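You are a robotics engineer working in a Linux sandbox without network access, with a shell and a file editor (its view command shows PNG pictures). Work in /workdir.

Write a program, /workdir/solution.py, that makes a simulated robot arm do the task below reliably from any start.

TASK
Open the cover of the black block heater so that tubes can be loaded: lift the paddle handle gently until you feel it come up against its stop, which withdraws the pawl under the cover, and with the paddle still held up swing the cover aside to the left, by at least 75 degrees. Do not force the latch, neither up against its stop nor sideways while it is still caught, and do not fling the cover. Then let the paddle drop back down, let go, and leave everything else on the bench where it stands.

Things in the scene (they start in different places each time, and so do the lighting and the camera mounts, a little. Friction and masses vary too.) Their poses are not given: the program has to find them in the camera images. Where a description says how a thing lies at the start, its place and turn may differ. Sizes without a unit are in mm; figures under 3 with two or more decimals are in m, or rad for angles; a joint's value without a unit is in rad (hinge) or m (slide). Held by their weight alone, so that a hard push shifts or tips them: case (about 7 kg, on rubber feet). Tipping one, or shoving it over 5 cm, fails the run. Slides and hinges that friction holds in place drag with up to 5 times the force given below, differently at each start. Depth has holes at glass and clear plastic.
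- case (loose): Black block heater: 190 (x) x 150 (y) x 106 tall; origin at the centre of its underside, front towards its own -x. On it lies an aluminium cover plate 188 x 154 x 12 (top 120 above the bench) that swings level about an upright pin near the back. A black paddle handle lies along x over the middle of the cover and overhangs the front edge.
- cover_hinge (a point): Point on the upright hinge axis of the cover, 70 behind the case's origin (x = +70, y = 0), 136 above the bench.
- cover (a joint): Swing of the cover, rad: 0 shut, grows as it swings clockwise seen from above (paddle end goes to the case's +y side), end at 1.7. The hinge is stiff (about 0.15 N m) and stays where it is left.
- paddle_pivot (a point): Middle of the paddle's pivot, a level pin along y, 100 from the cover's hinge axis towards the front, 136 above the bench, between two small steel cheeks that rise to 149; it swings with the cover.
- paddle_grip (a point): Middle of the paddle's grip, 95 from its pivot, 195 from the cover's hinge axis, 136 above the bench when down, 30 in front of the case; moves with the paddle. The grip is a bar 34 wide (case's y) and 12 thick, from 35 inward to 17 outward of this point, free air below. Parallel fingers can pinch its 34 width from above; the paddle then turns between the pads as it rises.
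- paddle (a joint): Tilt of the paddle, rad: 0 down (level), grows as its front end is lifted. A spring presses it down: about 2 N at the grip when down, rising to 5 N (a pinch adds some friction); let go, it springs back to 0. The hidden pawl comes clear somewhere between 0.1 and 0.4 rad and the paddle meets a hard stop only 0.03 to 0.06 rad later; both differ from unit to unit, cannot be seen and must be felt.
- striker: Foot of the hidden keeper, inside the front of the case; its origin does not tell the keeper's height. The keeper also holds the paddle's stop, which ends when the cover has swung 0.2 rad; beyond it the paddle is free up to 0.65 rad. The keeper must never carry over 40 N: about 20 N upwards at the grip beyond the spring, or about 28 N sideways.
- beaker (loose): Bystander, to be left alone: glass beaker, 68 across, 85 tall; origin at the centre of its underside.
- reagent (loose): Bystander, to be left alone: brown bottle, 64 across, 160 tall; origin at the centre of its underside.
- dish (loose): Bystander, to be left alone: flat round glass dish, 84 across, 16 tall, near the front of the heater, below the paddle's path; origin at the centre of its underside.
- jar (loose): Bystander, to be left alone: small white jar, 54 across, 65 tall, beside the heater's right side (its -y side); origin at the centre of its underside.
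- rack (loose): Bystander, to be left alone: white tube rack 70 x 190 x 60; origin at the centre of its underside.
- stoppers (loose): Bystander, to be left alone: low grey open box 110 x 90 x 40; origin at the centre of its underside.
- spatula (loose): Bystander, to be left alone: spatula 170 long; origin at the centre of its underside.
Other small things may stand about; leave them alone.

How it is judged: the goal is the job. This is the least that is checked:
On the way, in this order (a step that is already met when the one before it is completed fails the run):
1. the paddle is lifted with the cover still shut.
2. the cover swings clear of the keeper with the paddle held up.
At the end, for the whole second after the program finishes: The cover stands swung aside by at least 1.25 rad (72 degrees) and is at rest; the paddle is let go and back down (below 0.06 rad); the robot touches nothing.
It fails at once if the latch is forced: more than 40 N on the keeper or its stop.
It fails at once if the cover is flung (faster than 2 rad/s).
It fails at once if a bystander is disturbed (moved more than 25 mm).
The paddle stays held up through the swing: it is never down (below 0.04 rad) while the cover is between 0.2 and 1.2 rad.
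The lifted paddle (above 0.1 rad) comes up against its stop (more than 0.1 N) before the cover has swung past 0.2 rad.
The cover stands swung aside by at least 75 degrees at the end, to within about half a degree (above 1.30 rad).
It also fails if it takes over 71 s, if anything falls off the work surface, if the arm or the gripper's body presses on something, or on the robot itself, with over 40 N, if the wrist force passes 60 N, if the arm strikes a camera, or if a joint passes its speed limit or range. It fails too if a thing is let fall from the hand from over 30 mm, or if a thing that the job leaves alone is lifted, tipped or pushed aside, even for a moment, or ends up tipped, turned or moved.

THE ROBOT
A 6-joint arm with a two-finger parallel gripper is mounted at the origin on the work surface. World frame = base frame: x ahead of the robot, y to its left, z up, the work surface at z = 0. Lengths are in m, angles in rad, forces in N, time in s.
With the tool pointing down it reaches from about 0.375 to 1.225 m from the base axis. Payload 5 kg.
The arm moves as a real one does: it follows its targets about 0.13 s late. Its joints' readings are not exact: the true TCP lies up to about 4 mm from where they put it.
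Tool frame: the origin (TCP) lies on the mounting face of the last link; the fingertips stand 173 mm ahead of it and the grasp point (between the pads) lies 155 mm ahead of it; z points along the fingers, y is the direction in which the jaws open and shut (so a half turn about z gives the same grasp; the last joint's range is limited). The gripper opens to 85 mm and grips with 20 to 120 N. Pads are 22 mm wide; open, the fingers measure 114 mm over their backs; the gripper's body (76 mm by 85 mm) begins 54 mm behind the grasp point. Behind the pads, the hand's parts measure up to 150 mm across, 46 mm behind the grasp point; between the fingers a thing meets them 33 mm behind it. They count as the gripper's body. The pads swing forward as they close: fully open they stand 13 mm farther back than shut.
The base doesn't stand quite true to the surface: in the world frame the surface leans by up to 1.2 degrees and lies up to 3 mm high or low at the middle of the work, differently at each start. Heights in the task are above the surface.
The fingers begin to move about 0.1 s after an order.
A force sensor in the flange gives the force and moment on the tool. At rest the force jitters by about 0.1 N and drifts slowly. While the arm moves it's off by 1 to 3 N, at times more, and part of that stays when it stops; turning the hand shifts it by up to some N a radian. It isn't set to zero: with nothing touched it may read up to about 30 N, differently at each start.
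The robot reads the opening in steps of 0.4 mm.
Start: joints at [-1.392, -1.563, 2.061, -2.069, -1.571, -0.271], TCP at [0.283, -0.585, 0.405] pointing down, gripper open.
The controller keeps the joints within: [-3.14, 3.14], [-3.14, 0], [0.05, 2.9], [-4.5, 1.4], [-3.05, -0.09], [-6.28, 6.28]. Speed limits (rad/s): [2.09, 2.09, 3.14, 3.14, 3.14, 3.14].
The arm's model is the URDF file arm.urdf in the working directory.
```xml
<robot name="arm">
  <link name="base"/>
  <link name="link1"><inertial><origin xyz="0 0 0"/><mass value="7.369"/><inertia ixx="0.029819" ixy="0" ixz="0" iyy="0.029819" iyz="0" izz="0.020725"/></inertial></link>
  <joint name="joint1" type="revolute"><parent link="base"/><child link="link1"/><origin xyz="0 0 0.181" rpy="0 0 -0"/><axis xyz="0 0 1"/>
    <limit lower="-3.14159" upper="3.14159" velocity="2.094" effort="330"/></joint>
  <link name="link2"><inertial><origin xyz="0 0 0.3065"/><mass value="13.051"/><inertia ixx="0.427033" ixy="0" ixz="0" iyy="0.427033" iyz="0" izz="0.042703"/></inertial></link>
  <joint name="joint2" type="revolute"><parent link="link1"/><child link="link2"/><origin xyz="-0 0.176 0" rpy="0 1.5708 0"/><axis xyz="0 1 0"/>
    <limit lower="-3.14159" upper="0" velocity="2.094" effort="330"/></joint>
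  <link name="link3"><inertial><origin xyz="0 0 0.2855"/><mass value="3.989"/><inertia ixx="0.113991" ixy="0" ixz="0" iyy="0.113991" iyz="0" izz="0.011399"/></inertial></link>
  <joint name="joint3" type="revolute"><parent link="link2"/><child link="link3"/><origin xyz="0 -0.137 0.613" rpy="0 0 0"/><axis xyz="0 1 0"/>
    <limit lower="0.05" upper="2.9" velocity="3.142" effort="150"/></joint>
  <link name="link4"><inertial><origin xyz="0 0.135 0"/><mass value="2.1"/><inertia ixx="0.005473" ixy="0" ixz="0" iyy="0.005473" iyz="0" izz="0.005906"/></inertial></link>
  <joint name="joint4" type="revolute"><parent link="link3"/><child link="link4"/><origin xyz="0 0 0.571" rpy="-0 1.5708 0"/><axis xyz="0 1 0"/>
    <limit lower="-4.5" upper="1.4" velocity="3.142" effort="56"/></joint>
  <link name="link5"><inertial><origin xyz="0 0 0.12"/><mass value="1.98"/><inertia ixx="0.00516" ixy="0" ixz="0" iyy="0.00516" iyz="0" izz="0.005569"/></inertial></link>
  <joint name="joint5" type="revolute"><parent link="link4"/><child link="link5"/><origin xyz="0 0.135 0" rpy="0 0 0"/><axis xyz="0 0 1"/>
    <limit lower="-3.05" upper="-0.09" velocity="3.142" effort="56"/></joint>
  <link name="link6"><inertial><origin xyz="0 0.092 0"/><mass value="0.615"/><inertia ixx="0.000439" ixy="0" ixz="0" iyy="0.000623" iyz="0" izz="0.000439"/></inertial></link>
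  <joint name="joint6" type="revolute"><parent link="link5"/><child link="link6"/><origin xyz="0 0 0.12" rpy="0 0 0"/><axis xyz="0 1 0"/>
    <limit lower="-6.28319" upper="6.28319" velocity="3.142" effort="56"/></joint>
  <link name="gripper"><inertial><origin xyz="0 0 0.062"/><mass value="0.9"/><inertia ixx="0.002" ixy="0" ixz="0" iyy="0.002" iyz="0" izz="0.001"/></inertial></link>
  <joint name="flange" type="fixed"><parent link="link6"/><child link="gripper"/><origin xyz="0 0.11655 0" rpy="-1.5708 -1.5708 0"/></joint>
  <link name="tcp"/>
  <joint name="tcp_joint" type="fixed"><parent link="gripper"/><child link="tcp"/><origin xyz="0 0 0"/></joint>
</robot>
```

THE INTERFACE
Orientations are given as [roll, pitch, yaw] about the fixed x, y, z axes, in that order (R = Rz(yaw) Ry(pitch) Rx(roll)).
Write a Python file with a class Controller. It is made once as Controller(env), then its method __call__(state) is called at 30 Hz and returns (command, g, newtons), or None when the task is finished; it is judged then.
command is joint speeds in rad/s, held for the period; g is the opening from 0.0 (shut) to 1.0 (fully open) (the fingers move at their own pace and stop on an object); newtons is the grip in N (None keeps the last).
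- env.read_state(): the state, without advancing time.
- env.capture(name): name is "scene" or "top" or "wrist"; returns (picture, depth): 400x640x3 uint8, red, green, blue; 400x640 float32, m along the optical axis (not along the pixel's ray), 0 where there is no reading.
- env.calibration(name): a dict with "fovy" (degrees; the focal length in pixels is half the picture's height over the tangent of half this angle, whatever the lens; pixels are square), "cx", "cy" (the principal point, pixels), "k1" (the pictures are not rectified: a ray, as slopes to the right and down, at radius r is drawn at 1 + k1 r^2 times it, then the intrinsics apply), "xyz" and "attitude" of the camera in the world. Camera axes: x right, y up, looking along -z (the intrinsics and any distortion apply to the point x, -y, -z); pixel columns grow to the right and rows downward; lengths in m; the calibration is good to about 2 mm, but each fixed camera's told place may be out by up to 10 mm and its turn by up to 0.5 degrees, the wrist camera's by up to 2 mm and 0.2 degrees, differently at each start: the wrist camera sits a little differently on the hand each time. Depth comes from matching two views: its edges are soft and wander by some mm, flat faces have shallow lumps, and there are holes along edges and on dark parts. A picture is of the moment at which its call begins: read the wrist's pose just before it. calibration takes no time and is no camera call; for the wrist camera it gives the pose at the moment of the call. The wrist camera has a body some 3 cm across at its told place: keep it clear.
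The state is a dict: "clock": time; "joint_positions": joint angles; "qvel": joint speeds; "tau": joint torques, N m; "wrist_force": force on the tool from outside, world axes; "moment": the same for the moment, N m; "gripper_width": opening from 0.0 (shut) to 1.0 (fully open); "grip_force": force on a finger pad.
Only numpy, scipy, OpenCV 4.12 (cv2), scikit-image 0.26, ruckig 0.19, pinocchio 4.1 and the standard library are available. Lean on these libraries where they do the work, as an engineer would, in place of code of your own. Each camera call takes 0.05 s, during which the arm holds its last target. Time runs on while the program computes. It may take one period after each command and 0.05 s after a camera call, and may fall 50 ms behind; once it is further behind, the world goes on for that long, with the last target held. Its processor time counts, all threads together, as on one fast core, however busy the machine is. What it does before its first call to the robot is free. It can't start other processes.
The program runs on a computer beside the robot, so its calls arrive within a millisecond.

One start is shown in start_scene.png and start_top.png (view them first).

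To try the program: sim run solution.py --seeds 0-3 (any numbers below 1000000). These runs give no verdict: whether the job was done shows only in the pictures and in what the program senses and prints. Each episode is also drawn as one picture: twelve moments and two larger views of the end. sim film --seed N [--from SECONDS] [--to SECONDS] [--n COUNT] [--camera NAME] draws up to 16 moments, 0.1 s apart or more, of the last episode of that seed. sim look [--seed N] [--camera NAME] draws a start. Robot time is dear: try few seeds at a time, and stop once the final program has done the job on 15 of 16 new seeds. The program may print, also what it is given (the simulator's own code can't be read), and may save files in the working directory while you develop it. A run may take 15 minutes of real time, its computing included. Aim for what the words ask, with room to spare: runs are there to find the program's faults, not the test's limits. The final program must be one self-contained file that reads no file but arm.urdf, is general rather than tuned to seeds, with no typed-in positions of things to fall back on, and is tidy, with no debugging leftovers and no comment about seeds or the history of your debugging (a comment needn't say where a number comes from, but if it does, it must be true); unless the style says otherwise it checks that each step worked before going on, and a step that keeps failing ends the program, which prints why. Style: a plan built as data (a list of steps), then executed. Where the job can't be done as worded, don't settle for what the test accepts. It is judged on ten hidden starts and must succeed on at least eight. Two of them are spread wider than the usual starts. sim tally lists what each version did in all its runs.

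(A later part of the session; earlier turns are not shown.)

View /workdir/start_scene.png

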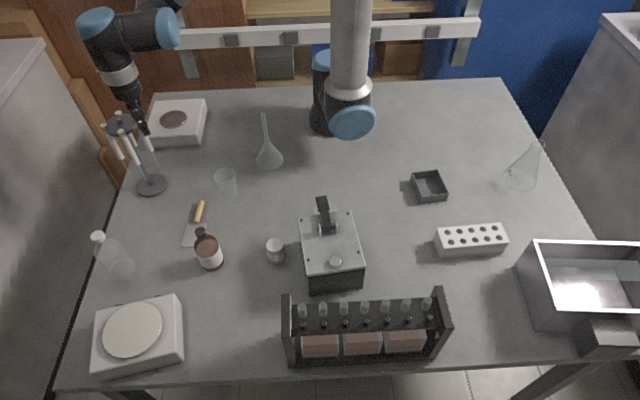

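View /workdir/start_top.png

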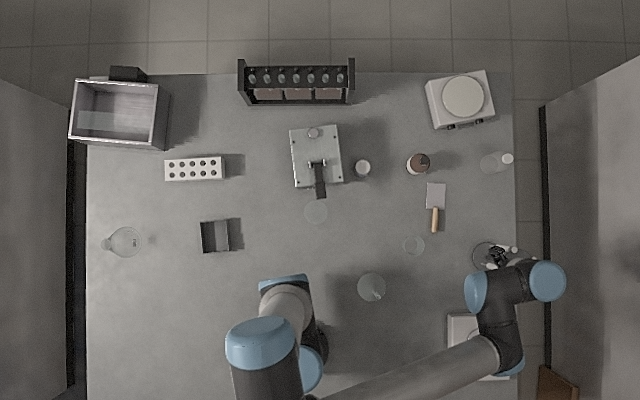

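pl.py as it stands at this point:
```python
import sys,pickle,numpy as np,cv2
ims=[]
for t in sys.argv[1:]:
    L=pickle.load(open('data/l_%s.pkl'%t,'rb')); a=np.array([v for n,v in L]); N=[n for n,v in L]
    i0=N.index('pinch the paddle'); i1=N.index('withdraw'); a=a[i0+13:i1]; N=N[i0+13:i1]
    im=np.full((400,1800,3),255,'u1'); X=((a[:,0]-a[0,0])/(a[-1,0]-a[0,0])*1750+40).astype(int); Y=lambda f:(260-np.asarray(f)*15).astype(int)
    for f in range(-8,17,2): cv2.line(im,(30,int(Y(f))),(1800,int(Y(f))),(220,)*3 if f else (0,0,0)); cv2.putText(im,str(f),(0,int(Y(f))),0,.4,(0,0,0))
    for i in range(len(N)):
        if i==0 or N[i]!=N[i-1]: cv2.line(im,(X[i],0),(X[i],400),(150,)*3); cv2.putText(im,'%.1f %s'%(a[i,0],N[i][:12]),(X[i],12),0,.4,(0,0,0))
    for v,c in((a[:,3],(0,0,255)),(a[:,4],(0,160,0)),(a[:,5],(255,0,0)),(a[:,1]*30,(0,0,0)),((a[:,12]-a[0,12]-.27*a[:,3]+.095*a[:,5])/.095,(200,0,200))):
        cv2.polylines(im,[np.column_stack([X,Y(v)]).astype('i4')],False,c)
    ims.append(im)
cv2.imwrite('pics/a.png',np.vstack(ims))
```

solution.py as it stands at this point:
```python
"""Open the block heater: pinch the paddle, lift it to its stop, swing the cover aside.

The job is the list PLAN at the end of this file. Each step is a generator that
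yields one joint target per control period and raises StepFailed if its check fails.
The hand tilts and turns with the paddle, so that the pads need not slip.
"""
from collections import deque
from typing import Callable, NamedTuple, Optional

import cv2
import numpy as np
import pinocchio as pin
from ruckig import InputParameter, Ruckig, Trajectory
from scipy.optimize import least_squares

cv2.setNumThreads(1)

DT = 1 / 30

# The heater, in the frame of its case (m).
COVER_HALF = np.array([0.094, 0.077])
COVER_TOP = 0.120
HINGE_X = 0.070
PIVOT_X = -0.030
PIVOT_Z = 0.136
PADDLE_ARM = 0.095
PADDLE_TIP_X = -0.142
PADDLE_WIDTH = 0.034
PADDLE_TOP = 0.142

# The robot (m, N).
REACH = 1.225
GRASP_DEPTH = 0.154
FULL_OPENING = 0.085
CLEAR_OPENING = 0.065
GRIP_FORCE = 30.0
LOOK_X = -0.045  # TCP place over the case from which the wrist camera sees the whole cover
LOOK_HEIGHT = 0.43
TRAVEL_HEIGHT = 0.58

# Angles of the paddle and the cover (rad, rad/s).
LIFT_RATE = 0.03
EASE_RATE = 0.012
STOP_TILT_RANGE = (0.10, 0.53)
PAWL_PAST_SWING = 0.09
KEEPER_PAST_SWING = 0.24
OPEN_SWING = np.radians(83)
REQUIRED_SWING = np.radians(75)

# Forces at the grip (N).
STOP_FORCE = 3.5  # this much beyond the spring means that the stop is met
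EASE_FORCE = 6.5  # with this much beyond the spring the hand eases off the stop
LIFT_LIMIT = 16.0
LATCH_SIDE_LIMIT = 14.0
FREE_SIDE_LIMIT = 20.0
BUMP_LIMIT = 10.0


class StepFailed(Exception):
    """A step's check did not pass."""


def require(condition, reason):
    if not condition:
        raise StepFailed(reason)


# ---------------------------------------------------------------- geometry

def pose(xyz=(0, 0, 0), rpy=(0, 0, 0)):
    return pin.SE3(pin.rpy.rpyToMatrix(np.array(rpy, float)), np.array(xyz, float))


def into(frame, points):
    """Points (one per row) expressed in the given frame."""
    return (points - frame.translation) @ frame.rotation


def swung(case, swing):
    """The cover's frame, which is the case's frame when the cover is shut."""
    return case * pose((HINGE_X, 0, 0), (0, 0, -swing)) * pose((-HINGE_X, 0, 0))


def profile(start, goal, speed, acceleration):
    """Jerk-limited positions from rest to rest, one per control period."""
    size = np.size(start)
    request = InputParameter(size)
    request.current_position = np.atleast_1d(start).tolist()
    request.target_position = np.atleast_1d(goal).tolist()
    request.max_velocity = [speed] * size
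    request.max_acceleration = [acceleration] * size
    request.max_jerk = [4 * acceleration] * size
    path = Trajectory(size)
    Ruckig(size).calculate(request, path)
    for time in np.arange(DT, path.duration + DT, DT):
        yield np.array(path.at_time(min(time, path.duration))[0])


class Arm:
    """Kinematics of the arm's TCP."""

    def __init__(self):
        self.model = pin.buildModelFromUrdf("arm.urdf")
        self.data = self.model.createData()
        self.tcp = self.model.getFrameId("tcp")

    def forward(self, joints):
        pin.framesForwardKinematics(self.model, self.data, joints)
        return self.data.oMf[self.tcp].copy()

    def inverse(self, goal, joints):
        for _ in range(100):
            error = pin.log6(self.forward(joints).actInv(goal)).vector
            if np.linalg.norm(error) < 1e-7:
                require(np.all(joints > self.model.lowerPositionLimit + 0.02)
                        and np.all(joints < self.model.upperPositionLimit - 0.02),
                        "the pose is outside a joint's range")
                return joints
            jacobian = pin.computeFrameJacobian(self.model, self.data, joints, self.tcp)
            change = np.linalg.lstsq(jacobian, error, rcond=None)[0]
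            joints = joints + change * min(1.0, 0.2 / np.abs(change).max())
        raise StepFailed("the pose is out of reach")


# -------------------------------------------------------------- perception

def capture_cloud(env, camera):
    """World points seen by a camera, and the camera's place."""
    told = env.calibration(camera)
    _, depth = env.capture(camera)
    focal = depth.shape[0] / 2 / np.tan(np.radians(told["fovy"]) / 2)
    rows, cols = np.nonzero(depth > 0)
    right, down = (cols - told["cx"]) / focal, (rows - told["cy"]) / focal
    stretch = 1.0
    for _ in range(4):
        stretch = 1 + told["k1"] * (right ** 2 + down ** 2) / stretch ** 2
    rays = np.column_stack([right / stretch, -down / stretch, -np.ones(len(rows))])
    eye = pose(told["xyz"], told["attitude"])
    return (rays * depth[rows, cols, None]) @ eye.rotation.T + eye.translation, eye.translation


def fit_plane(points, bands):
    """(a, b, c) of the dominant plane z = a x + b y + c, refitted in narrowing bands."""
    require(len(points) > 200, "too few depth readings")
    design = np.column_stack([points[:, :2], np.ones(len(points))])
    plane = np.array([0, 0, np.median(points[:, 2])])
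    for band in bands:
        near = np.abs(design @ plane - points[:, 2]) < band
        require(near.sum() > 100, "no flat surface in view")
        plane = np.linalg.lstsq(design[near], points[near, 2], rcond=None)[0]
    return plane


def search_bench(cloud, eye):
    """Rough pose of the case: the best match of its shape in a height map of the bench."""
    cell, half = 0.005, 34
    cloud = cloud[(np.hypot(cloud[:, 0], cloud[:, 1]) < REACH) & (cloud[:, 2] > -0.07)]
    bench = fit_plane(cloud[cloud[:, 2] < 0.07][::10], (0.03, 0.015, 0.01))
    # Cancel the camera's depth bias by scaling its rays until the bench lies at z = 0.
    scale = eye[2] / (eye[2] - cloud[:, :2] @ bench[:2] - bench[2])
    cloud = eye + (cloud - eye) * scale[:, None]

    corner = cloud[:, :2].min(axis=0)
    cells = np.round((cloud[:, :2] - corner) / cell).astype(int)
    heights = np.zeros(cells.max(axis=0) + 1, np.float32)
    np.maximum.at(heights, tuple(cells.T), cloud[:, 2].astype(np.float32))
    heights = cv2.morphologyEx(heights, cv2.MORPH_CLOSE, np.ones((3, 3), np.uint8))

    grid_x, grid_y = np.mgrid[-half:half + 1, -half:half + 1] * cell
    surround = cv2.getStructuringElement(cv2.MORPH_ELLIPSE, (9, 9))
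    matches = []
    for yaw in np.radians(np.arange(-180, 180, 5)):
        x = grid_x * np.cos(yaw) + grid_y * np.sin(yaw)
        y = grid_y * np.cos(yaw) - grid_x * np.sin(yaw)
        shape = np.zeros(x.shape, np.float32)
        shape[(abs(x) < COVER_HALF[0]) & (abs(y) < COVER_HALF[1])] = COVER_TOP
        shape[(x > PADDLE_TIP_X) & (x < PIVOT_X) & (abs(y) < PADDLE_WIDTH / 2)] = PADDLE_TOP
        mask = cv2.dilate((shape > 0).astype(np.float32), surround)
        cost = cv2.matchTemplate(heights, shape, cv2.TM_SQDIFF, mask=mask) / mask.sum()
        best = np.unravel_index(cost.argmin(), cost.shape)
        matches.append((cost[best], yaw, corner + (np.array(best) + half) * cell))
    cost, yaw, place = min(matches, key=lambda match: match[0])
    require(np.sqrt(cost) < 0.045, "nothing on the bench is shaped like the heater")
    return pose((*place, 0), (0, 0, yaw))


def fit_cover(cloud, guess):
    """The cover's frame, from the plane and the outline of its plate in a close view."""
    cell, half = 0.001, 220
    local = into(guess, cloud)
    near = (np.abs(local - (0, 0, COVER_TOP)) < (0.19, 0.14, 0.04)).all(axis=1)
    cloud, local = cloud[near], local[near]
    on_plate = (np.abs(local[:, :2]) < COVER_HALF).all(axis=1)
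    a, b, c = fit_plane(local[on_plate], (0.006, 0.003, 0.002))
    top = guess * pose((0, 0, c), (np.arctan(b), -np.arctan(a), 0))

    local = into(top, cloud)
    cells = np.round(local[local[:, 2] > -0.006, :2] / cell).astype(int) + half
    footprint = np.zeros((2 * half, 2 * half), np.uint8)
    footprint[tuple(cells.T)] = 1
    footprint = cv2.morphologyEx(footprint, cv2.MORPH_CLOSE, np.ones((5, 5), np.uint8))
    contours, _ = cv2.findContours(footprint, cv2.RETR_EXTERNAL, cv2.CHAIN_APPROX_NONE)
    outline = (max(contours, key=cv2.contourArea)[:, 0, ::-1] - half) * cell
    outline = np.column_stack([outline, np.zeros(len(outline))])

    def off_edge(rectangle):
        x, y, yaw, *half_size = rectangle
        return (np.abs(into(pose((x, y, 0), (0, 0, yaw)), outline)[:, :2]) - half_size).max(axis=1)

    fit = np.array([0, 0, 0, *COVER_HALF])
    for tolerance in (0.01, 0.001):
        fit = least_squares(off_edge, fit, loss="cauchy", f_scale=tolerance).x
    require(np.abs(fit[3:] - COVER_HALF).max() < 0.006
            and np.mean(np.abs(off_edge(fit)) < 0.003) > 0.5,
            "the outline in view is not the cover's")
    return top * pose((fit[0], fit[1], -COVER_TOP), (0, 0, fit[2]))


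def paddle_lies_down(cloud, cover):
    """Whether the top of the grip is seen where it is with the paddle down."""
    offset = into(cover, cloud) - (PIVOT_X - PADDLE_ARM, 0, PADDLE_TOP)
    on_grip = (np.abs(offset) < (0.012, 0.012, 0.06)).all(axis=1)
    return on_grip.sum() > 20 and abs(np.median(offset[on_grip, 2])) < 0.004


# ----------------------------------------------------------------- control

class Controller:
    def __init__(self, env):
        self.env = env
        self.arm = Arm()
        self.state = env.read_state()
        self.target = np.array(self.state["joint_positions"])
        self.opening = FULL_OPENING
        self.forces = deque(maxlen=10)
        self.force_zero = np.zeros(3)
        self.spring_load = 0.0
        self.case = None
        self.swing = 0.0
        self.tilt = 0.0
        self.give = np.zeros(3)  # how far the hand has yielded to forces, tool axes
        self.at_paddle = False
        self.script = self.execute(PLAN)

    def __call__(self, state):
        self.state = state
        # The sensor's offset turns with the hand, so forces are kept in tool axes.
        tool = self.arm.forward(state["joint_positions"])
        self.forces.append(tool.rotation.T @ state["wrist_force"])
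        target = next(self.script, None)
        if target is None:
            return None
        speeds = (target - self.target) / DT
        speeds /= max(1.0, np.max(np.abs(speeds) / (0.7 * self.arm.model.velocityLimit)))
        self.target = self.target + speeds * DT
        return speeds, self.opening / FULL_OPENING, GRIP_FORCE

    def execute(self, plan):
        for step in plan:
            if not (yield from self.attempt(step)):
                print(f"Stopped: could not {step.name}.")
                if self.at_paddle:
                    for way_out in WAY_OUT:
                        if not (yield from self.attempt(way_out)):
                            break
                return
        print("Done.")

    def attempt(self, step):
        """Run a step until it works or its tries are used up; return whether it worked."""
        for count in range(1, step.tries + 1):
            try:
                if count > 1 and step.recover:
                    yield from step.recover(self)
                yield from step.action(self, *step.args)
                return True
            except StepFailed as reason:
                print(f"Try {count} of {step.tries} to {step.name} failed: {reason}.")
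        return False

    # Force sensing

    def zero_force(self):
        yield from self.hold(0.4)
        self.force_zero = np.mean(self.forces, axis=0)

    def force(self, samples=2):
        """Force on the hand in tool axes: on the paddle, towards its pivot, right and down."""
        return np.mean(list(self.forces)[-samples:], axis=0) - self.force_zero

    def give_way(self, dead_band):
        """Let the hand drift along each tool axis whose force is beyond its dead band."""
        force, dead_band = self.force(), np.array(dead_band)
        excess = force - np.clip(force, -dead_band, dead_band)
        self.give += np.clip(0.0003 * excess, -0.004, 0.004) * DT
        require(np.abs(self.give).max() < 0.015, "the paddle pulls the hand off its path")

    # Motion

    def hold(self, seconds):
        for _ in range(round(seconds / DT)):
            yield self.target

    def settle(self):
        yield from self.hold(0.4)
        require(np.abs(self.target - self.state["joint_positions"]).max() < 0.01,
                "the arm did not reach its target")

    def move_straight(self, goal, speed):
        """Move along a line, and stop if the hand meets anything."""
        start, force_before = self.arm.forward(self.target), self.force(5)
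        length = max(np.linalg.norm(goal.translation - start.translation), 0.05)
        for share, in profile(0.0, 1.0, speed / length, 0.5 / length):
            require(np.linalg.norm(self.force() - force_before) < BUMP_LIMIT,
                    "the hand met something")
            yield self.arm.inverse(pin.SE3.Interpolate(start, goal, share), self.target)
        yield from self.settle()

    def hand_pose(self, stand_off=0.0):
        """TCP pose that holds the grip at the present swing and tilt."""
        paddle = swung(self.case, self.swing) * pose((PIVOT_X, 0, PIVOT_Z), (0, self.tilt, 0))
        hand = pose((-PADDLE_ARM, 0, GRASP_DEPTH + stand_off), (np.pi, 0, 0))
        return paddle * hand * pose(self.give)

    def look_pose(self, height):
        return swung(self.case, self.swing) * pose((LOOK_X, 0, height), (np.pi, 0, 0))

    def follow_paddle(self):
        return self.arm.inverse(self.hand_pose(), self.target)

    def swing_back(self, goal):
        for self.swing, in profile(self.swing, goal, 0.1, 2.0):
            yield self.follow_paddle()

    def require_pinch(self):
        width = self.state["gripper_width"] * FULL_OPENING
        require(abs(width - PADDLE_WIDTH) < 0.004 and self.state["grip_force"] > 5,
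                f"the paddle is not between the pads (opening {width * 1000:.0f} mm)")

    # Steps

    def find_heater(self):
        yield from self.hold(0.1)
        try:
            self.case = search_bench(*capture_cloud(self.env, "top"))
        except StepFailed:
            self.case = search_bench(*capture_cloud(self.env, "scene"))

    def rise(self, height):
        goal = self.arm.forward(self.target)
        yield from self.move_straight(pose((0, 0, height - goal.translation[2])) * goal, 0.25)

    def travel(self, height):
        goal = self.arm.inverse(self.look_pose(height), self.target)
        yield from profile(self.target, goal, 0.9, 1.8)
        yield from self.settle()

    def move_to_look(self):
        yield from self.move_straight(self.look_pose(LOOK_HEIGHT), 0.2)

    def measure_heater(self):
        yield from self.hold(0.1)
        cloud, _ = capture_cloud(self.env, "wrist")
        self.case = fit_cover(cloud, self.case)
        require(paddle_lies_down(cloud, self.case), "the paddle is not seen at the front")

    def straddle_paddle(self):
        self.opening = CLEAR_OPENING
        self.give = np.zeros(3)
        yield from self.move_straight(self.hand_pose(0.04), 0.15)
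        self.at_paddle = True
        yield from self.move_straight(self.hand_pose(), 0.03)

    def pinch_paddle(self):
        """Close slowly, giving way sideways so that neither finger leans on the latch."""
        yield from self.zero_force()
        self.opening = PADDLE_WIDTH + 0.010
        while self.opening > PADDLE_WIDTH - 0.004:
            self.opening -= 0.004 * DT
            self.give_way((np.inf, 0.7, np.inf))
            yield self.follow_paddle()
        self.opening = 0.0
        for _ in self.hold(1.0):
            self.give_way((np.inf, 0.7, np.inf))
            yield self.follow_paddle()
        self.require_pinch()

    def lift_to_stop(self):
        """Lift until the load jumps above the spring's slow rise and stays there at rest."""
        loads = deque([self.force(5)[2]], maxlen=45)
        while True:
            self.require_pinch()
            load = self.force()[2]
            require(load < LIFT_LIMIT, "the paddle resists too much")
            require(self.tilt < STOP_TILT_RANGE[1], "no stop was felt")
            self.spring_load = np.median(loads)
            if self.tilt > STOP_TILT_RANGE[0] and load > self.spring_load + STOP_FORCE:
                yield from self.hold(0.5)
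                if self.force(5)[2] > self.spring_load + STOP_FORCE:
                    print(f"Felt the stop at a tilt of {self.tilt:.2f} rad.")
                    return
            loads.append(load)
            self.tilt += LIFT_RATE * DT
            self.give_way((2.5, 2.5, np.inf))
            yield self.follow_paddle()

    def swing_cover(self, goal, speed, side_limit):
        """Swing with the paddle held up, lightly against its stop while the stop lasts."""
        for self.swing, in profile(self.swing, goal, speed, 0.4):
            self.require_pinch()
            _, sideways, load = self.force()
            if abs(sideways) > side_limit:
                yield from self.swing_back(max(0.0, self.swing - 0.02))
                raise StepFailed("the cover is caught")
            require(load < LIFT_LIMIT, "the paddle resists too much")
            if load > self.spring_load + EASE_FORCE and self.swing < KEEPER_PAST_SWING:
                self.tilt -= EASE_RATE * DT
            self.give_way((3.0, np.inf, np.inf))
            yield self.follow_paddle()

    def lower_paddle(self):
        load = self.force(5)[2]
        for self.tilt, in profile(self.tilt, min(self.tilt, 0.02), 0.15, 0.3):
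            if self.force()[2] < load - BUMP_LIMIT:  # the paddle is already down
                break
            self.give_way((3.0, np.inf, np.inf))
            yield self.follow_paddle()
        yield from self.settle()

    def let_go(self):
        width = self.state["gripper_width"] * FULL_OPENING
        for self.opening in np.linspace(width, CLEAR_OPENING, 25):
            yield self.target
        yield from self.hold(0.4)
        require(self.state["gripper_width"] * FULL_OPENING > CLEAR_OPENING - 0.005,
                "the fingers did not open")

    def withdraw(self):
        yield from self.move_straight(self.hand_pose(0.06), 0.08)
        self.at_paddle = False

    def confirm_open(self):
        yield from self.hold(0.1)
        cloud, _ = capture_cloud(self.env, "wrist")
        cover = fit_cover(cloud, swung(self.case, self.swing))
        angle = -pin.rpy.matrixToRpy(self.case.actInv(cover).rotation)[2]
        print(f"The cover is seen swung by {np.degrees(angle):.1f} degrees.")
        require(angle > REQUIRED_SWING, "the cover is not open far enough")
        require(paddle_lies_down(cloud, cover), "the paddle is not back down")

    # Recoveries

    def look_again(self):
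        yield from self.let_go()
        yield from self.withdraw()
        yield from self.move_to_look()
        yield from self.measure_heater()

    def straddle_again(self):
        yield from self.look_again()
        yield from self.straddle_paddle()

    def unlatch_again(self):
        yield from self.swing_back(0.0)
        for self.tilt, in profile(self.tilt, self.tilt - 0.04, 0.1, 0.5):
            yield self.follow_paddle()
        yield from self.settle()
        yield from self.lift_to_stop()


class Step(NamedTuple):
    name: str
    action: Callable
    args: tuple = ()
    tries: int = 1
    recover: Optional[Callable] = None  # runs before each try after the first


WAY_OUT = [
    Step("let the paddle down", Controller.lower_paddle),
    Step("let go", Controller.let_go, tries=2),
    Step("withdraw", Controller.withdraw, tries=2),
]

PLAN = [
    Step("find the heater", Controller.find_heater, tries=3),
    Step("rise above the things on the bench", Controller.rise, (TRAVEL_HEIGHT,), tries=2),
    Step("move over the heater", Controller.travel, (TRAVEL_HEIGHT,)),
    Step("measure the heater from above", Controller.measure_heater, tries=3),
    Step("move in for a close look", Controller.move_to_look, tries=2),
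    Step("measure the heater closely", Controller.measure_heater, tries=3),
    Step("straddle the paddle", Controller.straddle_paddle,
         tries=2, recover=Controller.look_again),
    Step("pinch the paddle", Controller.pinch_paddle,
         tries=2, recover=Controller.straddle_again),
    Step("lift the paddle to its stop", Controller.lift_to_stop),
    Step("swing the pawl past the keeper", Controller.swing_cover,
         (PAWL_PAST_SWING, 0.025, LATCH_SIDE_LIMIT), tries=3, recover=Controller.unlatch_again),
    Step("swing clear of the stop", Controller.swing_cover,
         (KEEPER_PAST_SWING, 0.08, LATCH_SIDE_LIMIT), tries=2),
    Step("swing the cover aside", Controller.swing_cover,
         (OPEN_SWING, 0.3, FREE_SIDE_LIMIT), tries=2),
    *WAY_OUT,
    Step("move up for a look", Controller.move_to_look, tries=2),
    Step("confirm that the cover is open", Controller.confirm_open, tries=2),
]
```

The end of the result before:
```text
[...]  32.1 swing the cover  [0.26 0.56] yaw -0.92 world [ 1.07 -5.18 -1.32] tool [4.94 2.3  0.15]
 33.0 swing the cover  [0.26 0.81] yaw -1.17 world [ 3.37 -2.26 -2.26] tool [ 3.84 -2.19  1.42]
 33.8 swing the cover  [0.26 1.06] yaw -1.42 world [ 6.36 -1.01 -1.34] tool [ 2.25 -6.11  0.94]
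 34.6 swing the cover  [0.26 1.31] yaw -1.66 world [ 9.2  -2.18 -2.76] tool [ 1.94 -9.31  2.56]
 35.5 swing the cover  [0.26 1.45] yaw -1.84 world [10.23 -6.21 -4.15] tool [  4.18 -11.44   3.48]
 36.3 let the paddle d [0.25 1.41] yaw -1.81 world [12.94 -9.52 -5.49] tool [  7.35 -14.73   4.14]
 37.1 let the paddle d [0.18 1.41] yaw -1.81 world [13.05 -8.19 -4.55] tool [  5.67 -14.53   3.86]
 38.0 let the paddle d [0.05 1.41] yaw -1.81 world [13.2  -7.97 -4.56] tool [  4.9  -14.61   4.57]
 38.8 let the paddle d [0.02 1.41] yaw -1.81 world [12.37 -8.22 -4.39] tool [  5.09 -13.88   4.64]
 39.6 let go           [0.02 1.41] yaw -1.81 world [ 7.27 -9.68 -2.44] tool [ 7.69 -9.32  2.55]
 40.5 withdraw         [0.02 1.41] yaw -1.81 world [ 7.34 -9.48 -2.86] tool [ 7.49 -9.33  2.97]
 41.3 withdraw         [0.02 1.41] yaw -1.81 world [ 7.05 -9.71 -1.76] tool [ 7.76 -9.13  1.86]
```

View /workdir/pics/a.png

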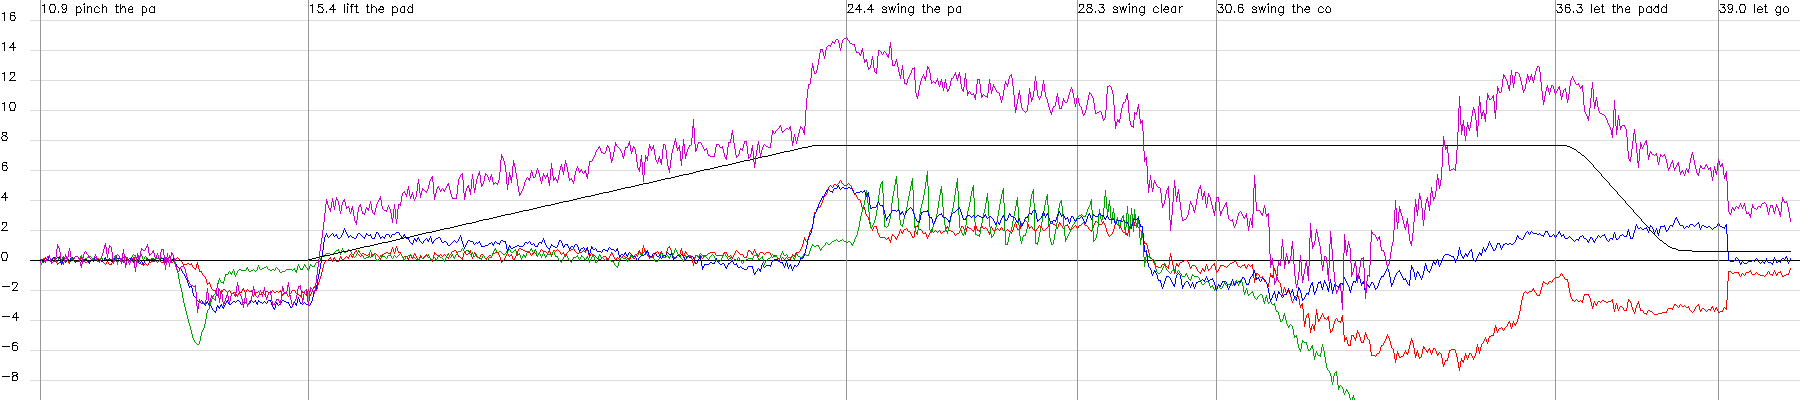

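```bash
cd /workdir; python3 - <<'E'
s=open('solution.py').read()
def rep(a,b):
    global s
    assert s.count(a)==1,a
    s=s.replace(a,b)
def between(a,b,new):
    global s
    i=s.index(a); j=s.index(b,i); s=s[:i]+new+s[j:]
rep('''# ----------------------------------------------------------------- control
''','''class ForceSensor:
    """The wrist force less its offset, part of which turns with the hand."""

    def __init__(self):
        self.readings = deque(maxlen=10)
        self.rotation = np.eye(3)
        self.first_zero = None
        self.world_offset = np.zeros(3)
        self.tool_offset = np.zeros(3)

    def record(self, reading, rotation):
        self.readings.append(np.array(reading))
        self.rotation = rotation

    def zero(self):
        """Call with nothing touched. The turn since the first call tells the parts apart."""
        reading = np.mean(self.readings, axis=0)
        if self.first_zero is None:
            self.first_zero = reading, self.rotation
        shift, turn = reading - self.first_zero[0], self.rotation - self.first_zero[1]
        self.tool_offset = np.linalg.solve(turn.T @ turn + 0.05 * np.eye(3), turn.T @ shift)
        self.world_offset = reading - self.rotation @ self.tool_offset

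    def __call__(self, samples=2):
        """Recent mean force in tool axes: on the paddle, towards its pivot, right and down."""
        reading = np.mean(list(self.readings)[-samples:], axis=0)
        return self.rotation.T @ (reading - self.world_offset) - self.tool_offset


# ----------------------------------------------------------------- control
''')
between("        self.forces = deque","        self.spring_load = 0.0","        self.force = ForceSensor()\n")
between("        # The sensor's offset turns","        target = next",'''        tool = self.arm.forward(state["joint_positions"])
        self.force.record(state["wrist_force"], tool.rotation)
''')
between("    # Force sensing","    def give_way","    # Motion\n\n")
rep('''its path")

    # Motion

''','''its path")

''')
rep('''    # Steps

''','''    # Steps

    def zero_force(self):
        yield from self.hold(0.4)
        self.force.zero()

''')
rep('''PLAN = [
''','''PLAN = [
    Step("zero the force sensor", Controller.zero_force),
''')
open('solution.py','w').write(s)
E
cat solution.py tail.py > dev.py; sim run dev.py --seeds 0,101; python3 pl.py 933051 952303
```

View /workdir/pics/a.png

```text
seed 0: ran (50.58 s, 0.66 s of it while the program computed)
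  peaks (forces smoothed over 0.04 s; joint_speed as a share of its limit): {'wrist_N': 8.35, 'joint_speed': 0.43}
  printed:
    Felt the stop at a tilt of 0.39 rad.
    The cover is seen swung by 82.3 degrees.
    Done.
    tag 933051 case [ 0.548 -0.092  0.005] [  0.6   0.1 -23.3] give [-2.5 -0.9  0. ]
    pinch [-3.1, -6.8, -4.0] lift [3.8, -1.5, 6.9] pawl [3.8, 6.8, 6.7] clear [-2.5, 6.1, 6.2] cover [-6.3, 2.7, 4.8] let [-4.4, -1.8, 4.8]
    hinge shift mm [2.7 0.8 0.2]
seed 101: ran (44.74 s, 0.39 s of it while the program computed)
  peaks (forces smoothed over 0.04 s; joint_speed as a share of its limit): {'wrist_N': 10.37, 'joint_speed': 0.4}
  printed:
    Felt the stop at a tilt of 0.25 rad.
    The cover is seen swung by 82.3 degrees.
    Done.
    tag 952303 case [ 0.505 -0.219  0.002] [ -0.1  -1.3 -23.4] give [-2.2 -0.1  0. ]
    pinch [-1.3, -1.4, -2.1] lift [6.0, 1.1, 8.7] pawl [6.2, 5.5, 8.6] clear [-3.0, 5.5, 6.4] cover [-6.5, -2.2, 3.7] let [-3.6, -2.2, 3.8]
    hinge shift mm [2.6 1.  0.3]
seed 0 drawn, picture: /workdir/pics/film_27_0.png
seed 101 drawn, picture: /workdir/pics/film_27_101.png
2 run
```

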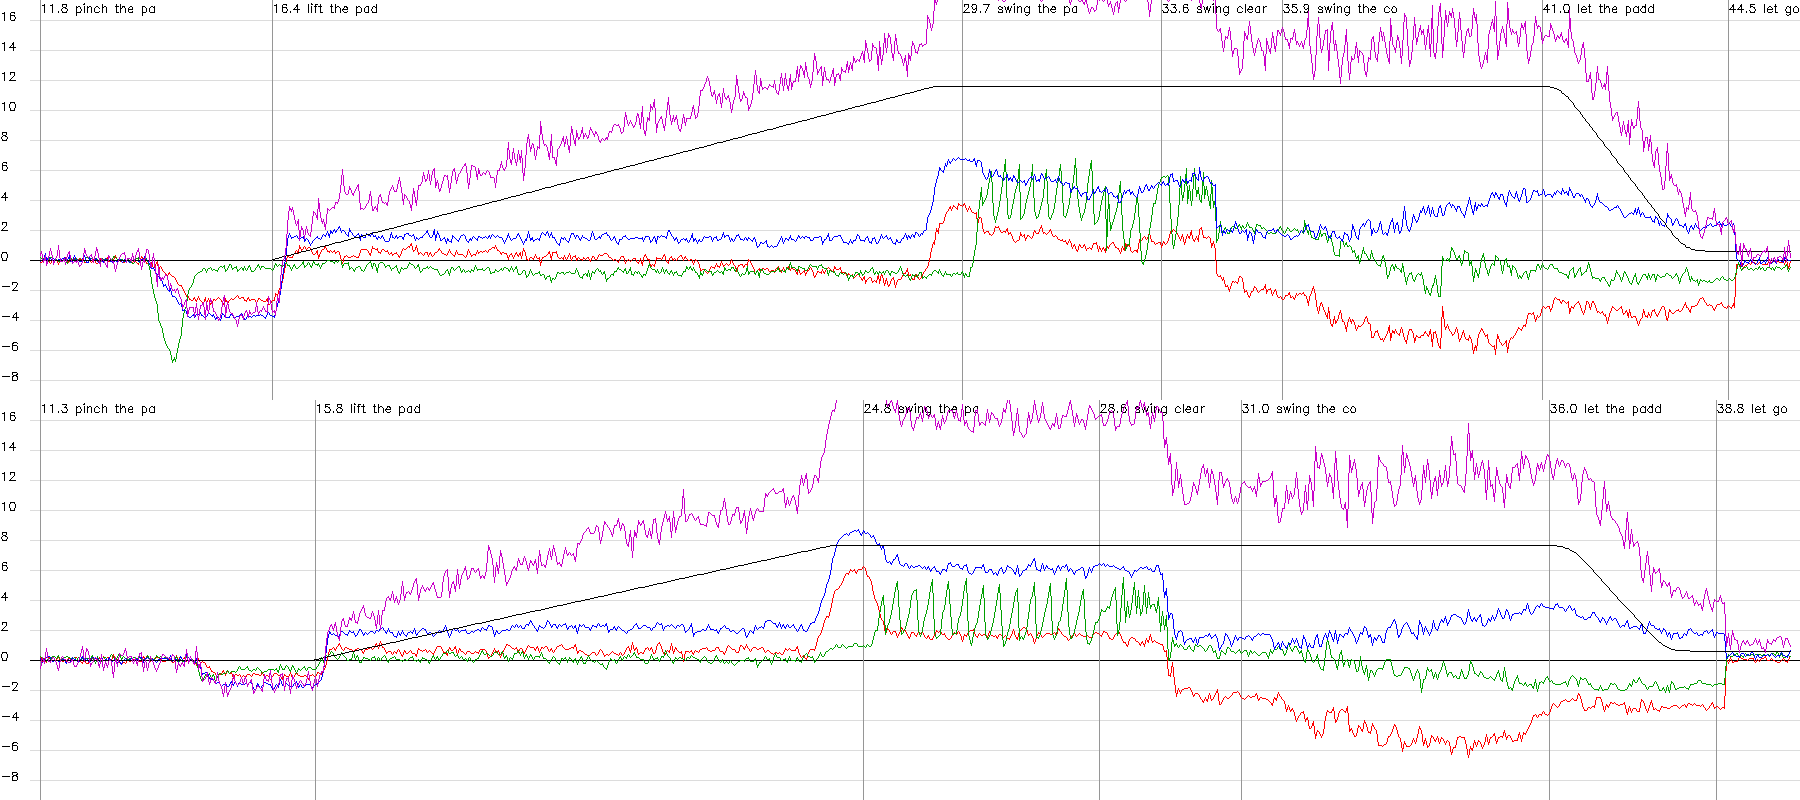

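```bash
cd /workdir; sim run solution.py --seeds 200-207
```

```text
seed 200: ran (47.73 s, 0.59 s of it while the program computed)
  peaks (forces smoothed over 0.04 s; joint_speed as a share of its limit): {'wrist_N': 10.45, 'joint_speed': 0.43}
  printed:
    Felt the stop at a tilt of 0.32 rad.
    The cover is seen swung by 82.2 degrees.
    Done.
seed 201: ran (49.11 s, 0.57 s of it while the program computed)
  peaks (forces smoothed over 0.04 s; joint_speed as a share of its limit): {'wrist_N': 8.61, 'joint_speed': 0.43}
  printed:
    Felt the stop at a tilt of 0.35 rad.
    The cover is seen swung by 82.4 degrees.
    Done.
seed 202: ran (45.43 s, 0.53 s of it while the program computed)
  peaks (forces smoothed over 0.04 s; joint_speed as a share of its limit): {'wrist_N': 8.29, 'joint_speed': 0.43}
  printed:
    Felt the stop at a tilt of 0.26 rad.
    The cover is seen swung by 82.0 degrees.
    Done.
seed 203: ran (45.55 s, 0.55 s of it while the program computed)
  peaks (forces smoothed over 0.04 s; joint_speed as a share of its limit): {'wrist_N': 8.93, 'joint_speed': 0.43}
  printed:
    Felt the stop at a tilt of 0.26 rad.
    The cover is seen swung by 82.7 degrees.
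    Done.
seed 204: ran (42.28 s, 0.55 s of it while the program computed)
  peaks (forces smoothed over 0.04 s; joint_speed as a share of its limit): {'wrist_N': 9.57, 'joint_speed': 0.43}
  printed:
    Felt the stop at a tilt of 0.18 rad.
    The cover is seen swung by 82.2 degrees.
    Done.
seed 205: ran (45.97 s, 0.57 s of it while the program computed)
  peaks (forces smoothed over 0.04 s; joint_speed as a share of its limit): {'wrist_N': 10.3, 'joint_speed': 0.42}
  printed:
    Felt the stop at a tilt of 0.28 rad.
    The cover is seen swung by 83.2 degrees.
    Done.
seed 206: ran (51.15 s, 0.55 s of it while the program computed)
  peaks (forces smoothed over 0.04 s; joint_speed as a share of its limit): {'wrist_N': 11.54, 'joint_speed': 0.43}
  printed:
    Felt the stop at a tilt of 0.40 rad.
    The cover is seen swung by 82.4 degrees.
    Done.
seed 207: ran (50.0 s, 0.57 s of it while the program computed)
  peaks (forces smoothed over 0.04 s; joint_speed as a share of its limit): {'wrist_N': 9.89, 'joint_speed': 0.43}
  printed:
    Felt the stop at a tilt of 0.38 rad.
    The cover is seen swung by 83.0 degrees.
    Done.
seed 200 drawn, picture: /workdir/pics/film_35_200.png
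seed 201 drawn, picture: /workdir/pics/film_35_201.png
seed 202 drawn, picture: /workdir/pics/film_35_202.png
seed 203 drawn, picture: /workdir/pics/film_35_203.png
seed 204 drawn, picture: /workdir/pics/film_35_204.png
seed 205 drawn, picture: /workdir/pics/film_35_205.png
seed 206 drawn, picture: /workdir/pics/film_35_206.png
seed 207 drawn, picture: /workdir/pics/film_35_207.png
8 run
```

```bash
cd /workdir; sim run solution.py --seeds 208-215 | grep -v drawn; python3 - <<'E'
import cv2,glob,numpy as np
t=[]
for s in range(200,216):
    im=cv2.imread(glob.glob('pics/film_*_%d.png'%s)[0])
    t.append(np.hstack([im[:225,:300],im[450:675,900:],cv2.resize(im[675:,:600],(300,225),interpolation=cv2.INTER_AREA)]))
cv2.imwrite('pics/a.png',np.hstack([np.vstack(t[:8]),np.vstack(t[8:])]))
E
```

View /workdir/pics/a.png

```text
seed 208: ran (44.22 s, 0.55 s of it while the program computed)
  peaks (forces smoothed over 0.04 s; joint_speed as a share of its limit): {'wrist_N': 10.0, 'joint_speed': 0.43}
  printed:
    Felt the stop at a tilt of 0.23 rad.
    The cover is seen swung by 83.0 degrees.
    Done.
seed 209: ran (43.2 s, 0.33 s of it while the program computed)
  peaks (forces smoothed over 0.04 s; joint_speed as a share of its limit): {'wrist_N': 8.96, 'joint_speed': 0.43}
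  printed:
    Felt the stop at a tilt of 0.21 rad.
    The cover is seen swung by 82.4 degrees.
    Done.
seed 210: ran (41.94 s, 0.57 s of it while the program computed)
  peaks (forces smoothed over 0.04 s; joint_speed as a share of its limit): {'wrist_N': 8.83, 'joint_speed': 0.42}
  printed:
    Felt the stop at a tilt of 0.18 rad.
    The cover is seen swung by 82.5 degrees.
    Done.
seed 211: ran (45.43 s, 0.6 s of it while the program computed)
  peaks (forces smoothed over 0.04 s; joint_speed as a share of its limit): {'wrist_N': 10.43, 'joint_speed': 0.43}
  printed:
    Felt the stop at a tilt of 0.26 rad.
    The cover is seen swung by 82.7 degrees.
    Done.
seed 212: ran (43.81 s, 0.34 s of it while the program computed)
  peaks (forces smoothed over 0.04 s; joint_speed as a share of its limit): {'wrist_N': 9.25, 'joint_speed': 0.43}
  printed:
    Felt the stop at a tilt of 0.23 rad.
    The cover is seen swung by 81.9 degrees.
    Done.
seed 213: ran (46.48 s, 0.57 s of it while the program computed)
  peaks (forces smoothed over 0.04 s; joint_speed as a share of its limit): {'wrist_N': 9.8, 'joint_speed': 0.43}
  printed:
    Felt the stop at a tilt of 0.28 rad.
    The cover is seen swung by 82.5 degrees.
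    Done.
seed 214: ran (46.47 s, 0.3 s of it while the program computed)
  peaks (forces smoothed over 0.04 s; joint_speed as a share of its limit): {'wrist_N': 11.5, 'joint_speed': 0.43}
  printed:
    Felt the stop at a tilt of 0.30 rad.
    The cover is seen swung by 82.8 degrees.
    Done.
seed 215: ran (47.3 s, 0.53 s of it while the program computed)
  peaks (forces smoothed over 0.04 s; joint_speed as a share of its limit): {'wrist_N': 10.32, 'joint_speed': 0.43}
  printed:
    Felt the stop at a tilt of 0.31 rad.
    The cover is seen swung by 82.4 degrees.
    Done.
8 run
```

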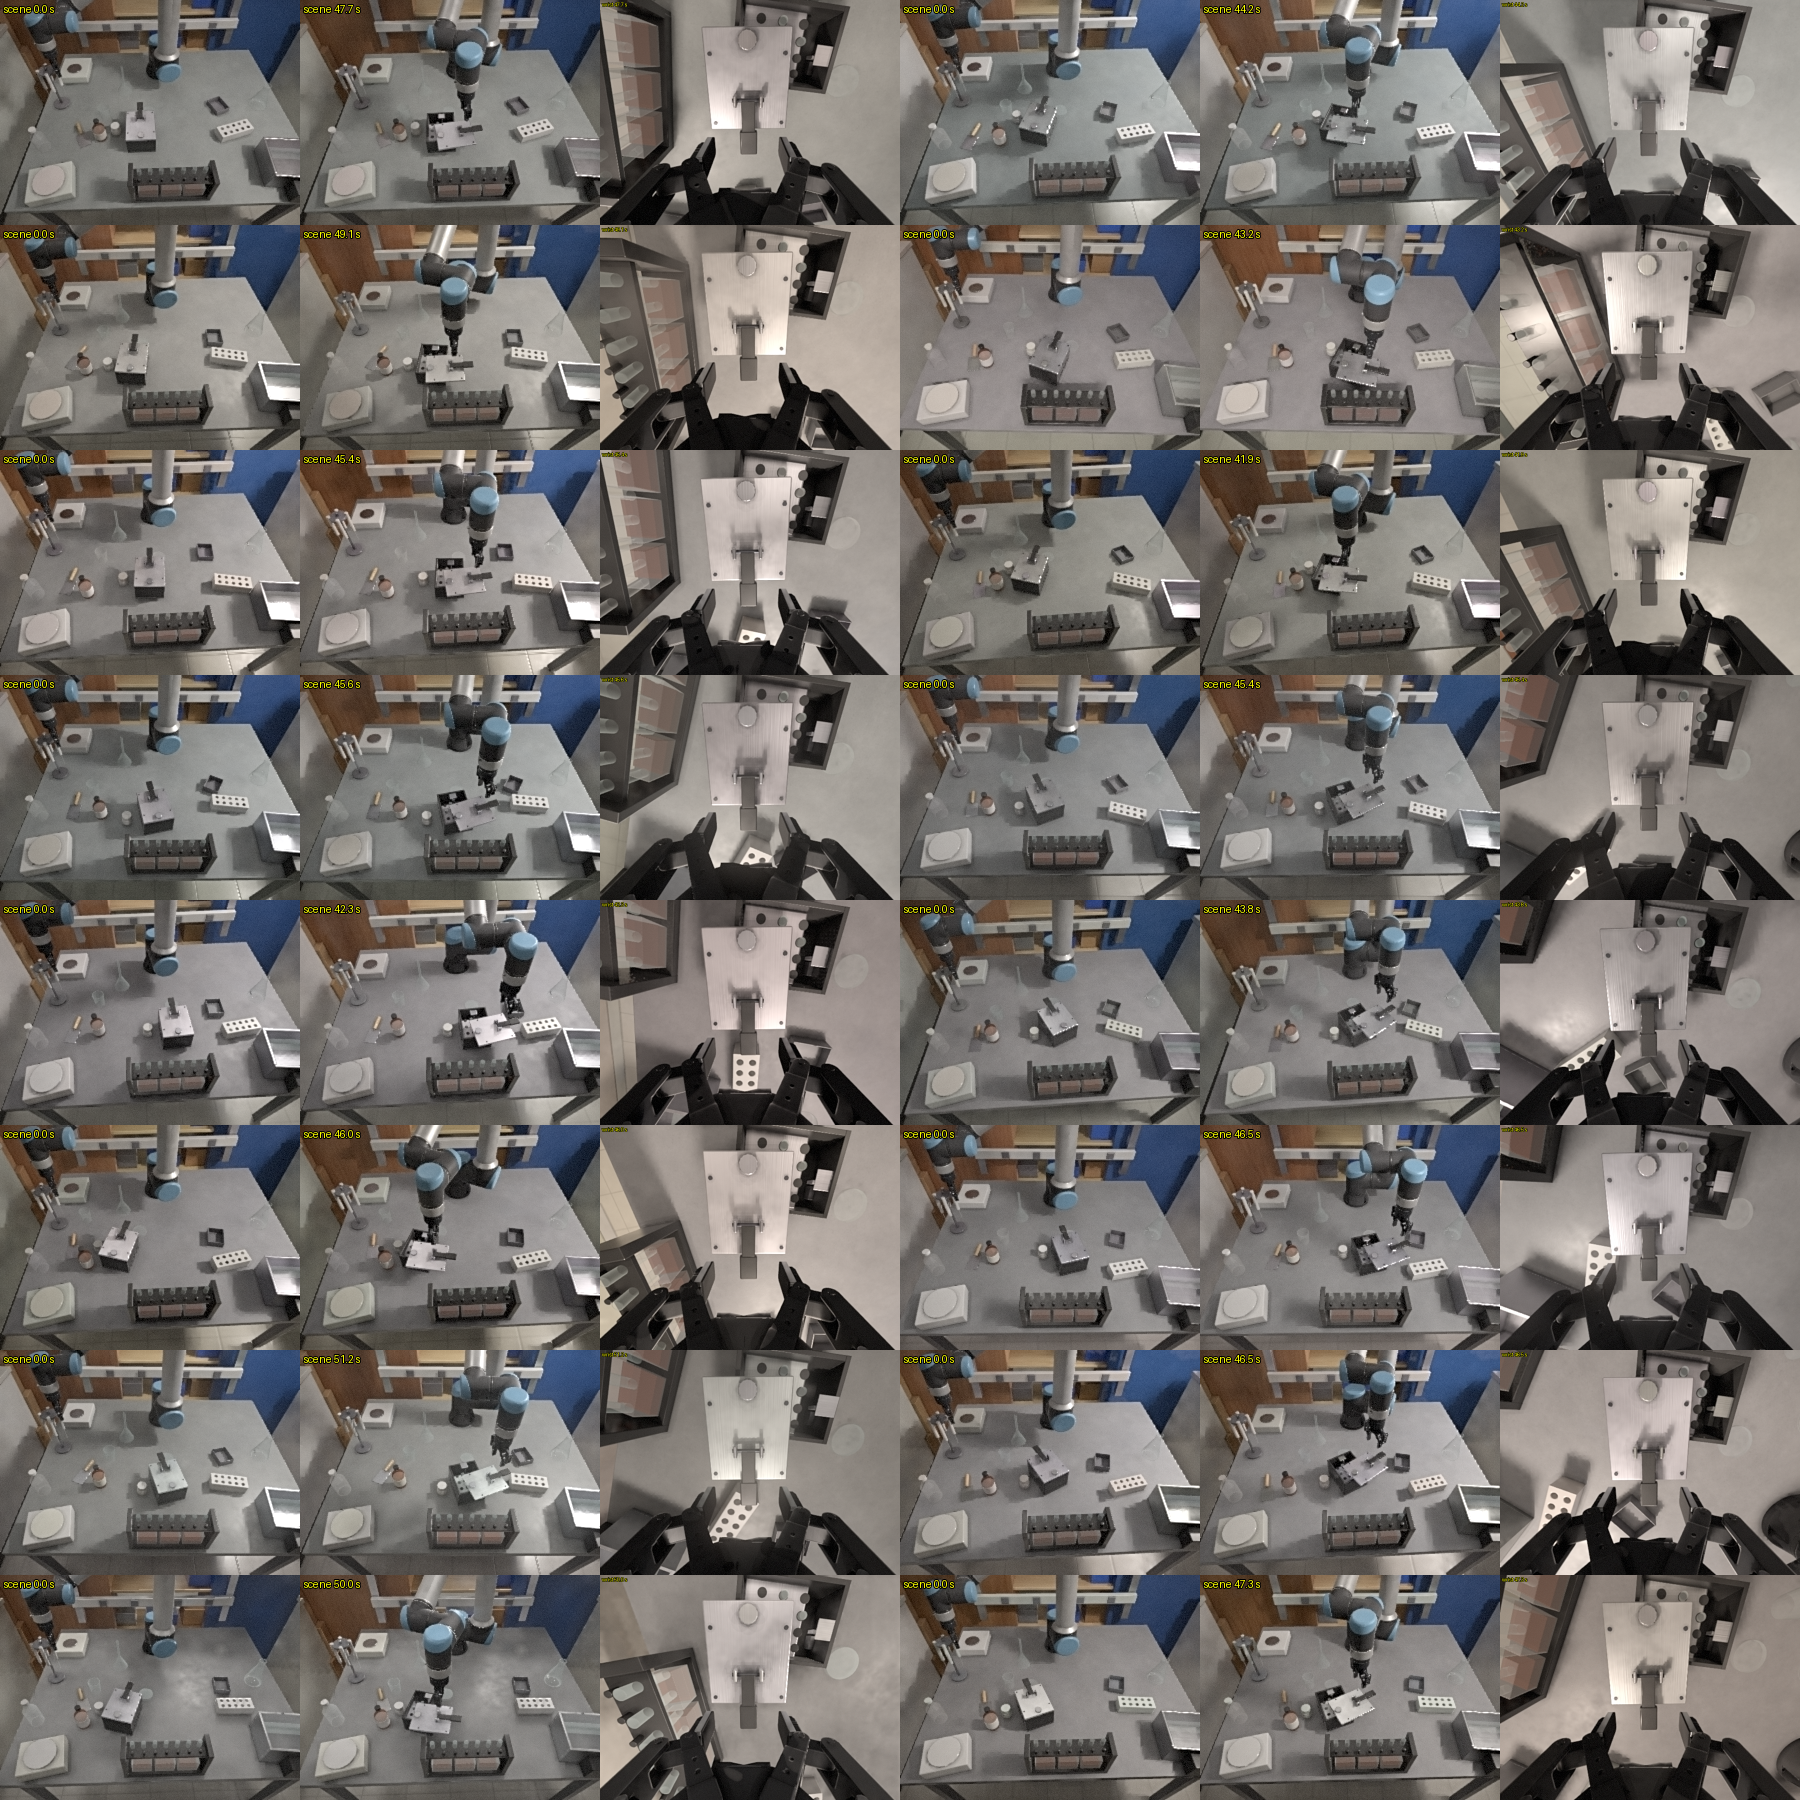

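```bash
cd /workdir; sim film --seed 209 --from 33.5 --to 40 --n 6 --camera scene; sim tally | tail -20; grep -n -i "seed\|debug\|pickle" solution.py; rm -rf base.py dev.py fault.py k.py pl.py probe*.py t.py t[234].py tail.py v.py v2.py data __pycache__; ls
```

View /workdir/pics/part_209_0.png

```text
picture: /workdir/pics/part_1_209.png
version 1, probe.py: 8 runs, on seeds 0-7; peak wrist force 0 N, highest fall 0 mm, largest shift of a thing to be left alone 0 mm
version 2, probe2.py: 4 runs, on seeds 0-3; peak wrist force 2 N, highest fall 0 mm, largest shift of a thing to be left alone 0 mm
version 3, dev.py: 2 runs, on seeds 0-1; peak wrist force 10 N, highest fall 0 mm, largest shift of a thing to be left alone 0 mm
version 4, dev.py: 3 runs, on seeds 0,2-3; peak wrist force 11 N, highest fall 0 mm, largest shift of a thing to be left alone 0 mm
version 5, fault.py: 1 runs, on seeds 1; peak wrist force 15 N, highest fall 0 mm, largest shift of a thing to be left alone 0 mm
version 6, solution.py: 6 runs, on seeds 100-105; peak wrist force 11 N, highest fall 0 mm, largest shift of a thing to be left alone 0 mm
version 7, dev.py: 1 runs, on seeds 101; peak wrist force 9 N, highest fall 0 mm, largest shift of a thing to be left alone 0 mm
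version 8, dev.py: 2 runs, on seeds 0,101; peak wrist force 10 N, highest fall 0 mm, largest shift of a thing to be left alone 0 mm
version 9, solution.py as it stands: 16 runs, on seeds 200-215; peak wrist force 12 N, highest fall 0 mm, largest shift of a thing to be left alone 0 mm
arm.urdf
pics
solution.py
start_scene.png
start_top.png
```

```text
The path /workdir/pics/part_209_0.png does not exist. Please provide a valid path.
```

View /workdir/pics/part_1_209.png

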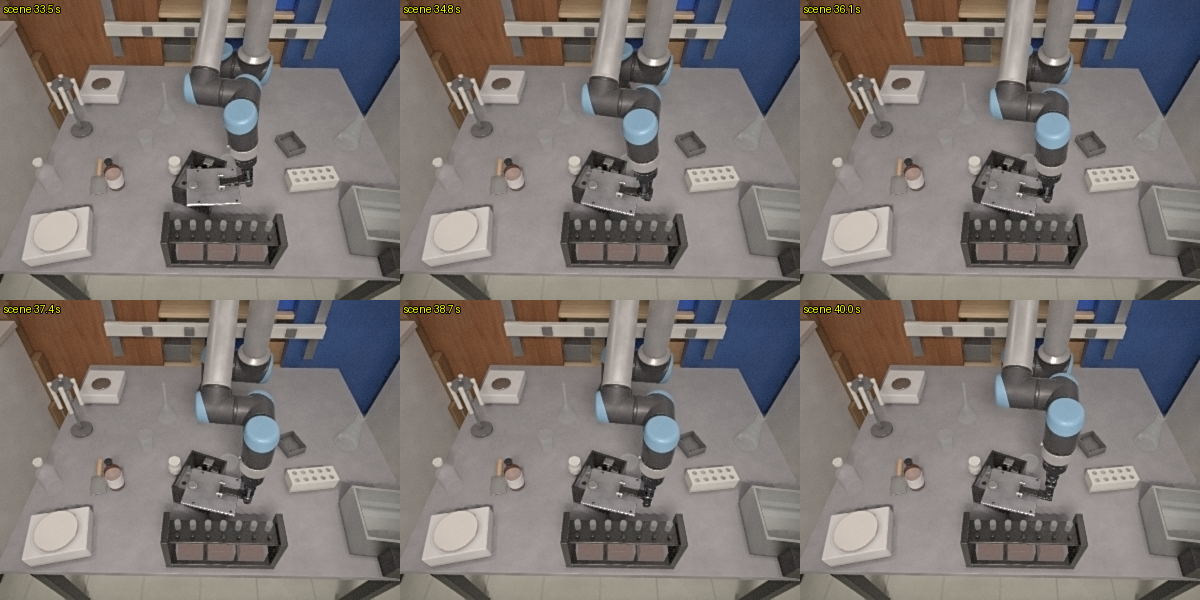

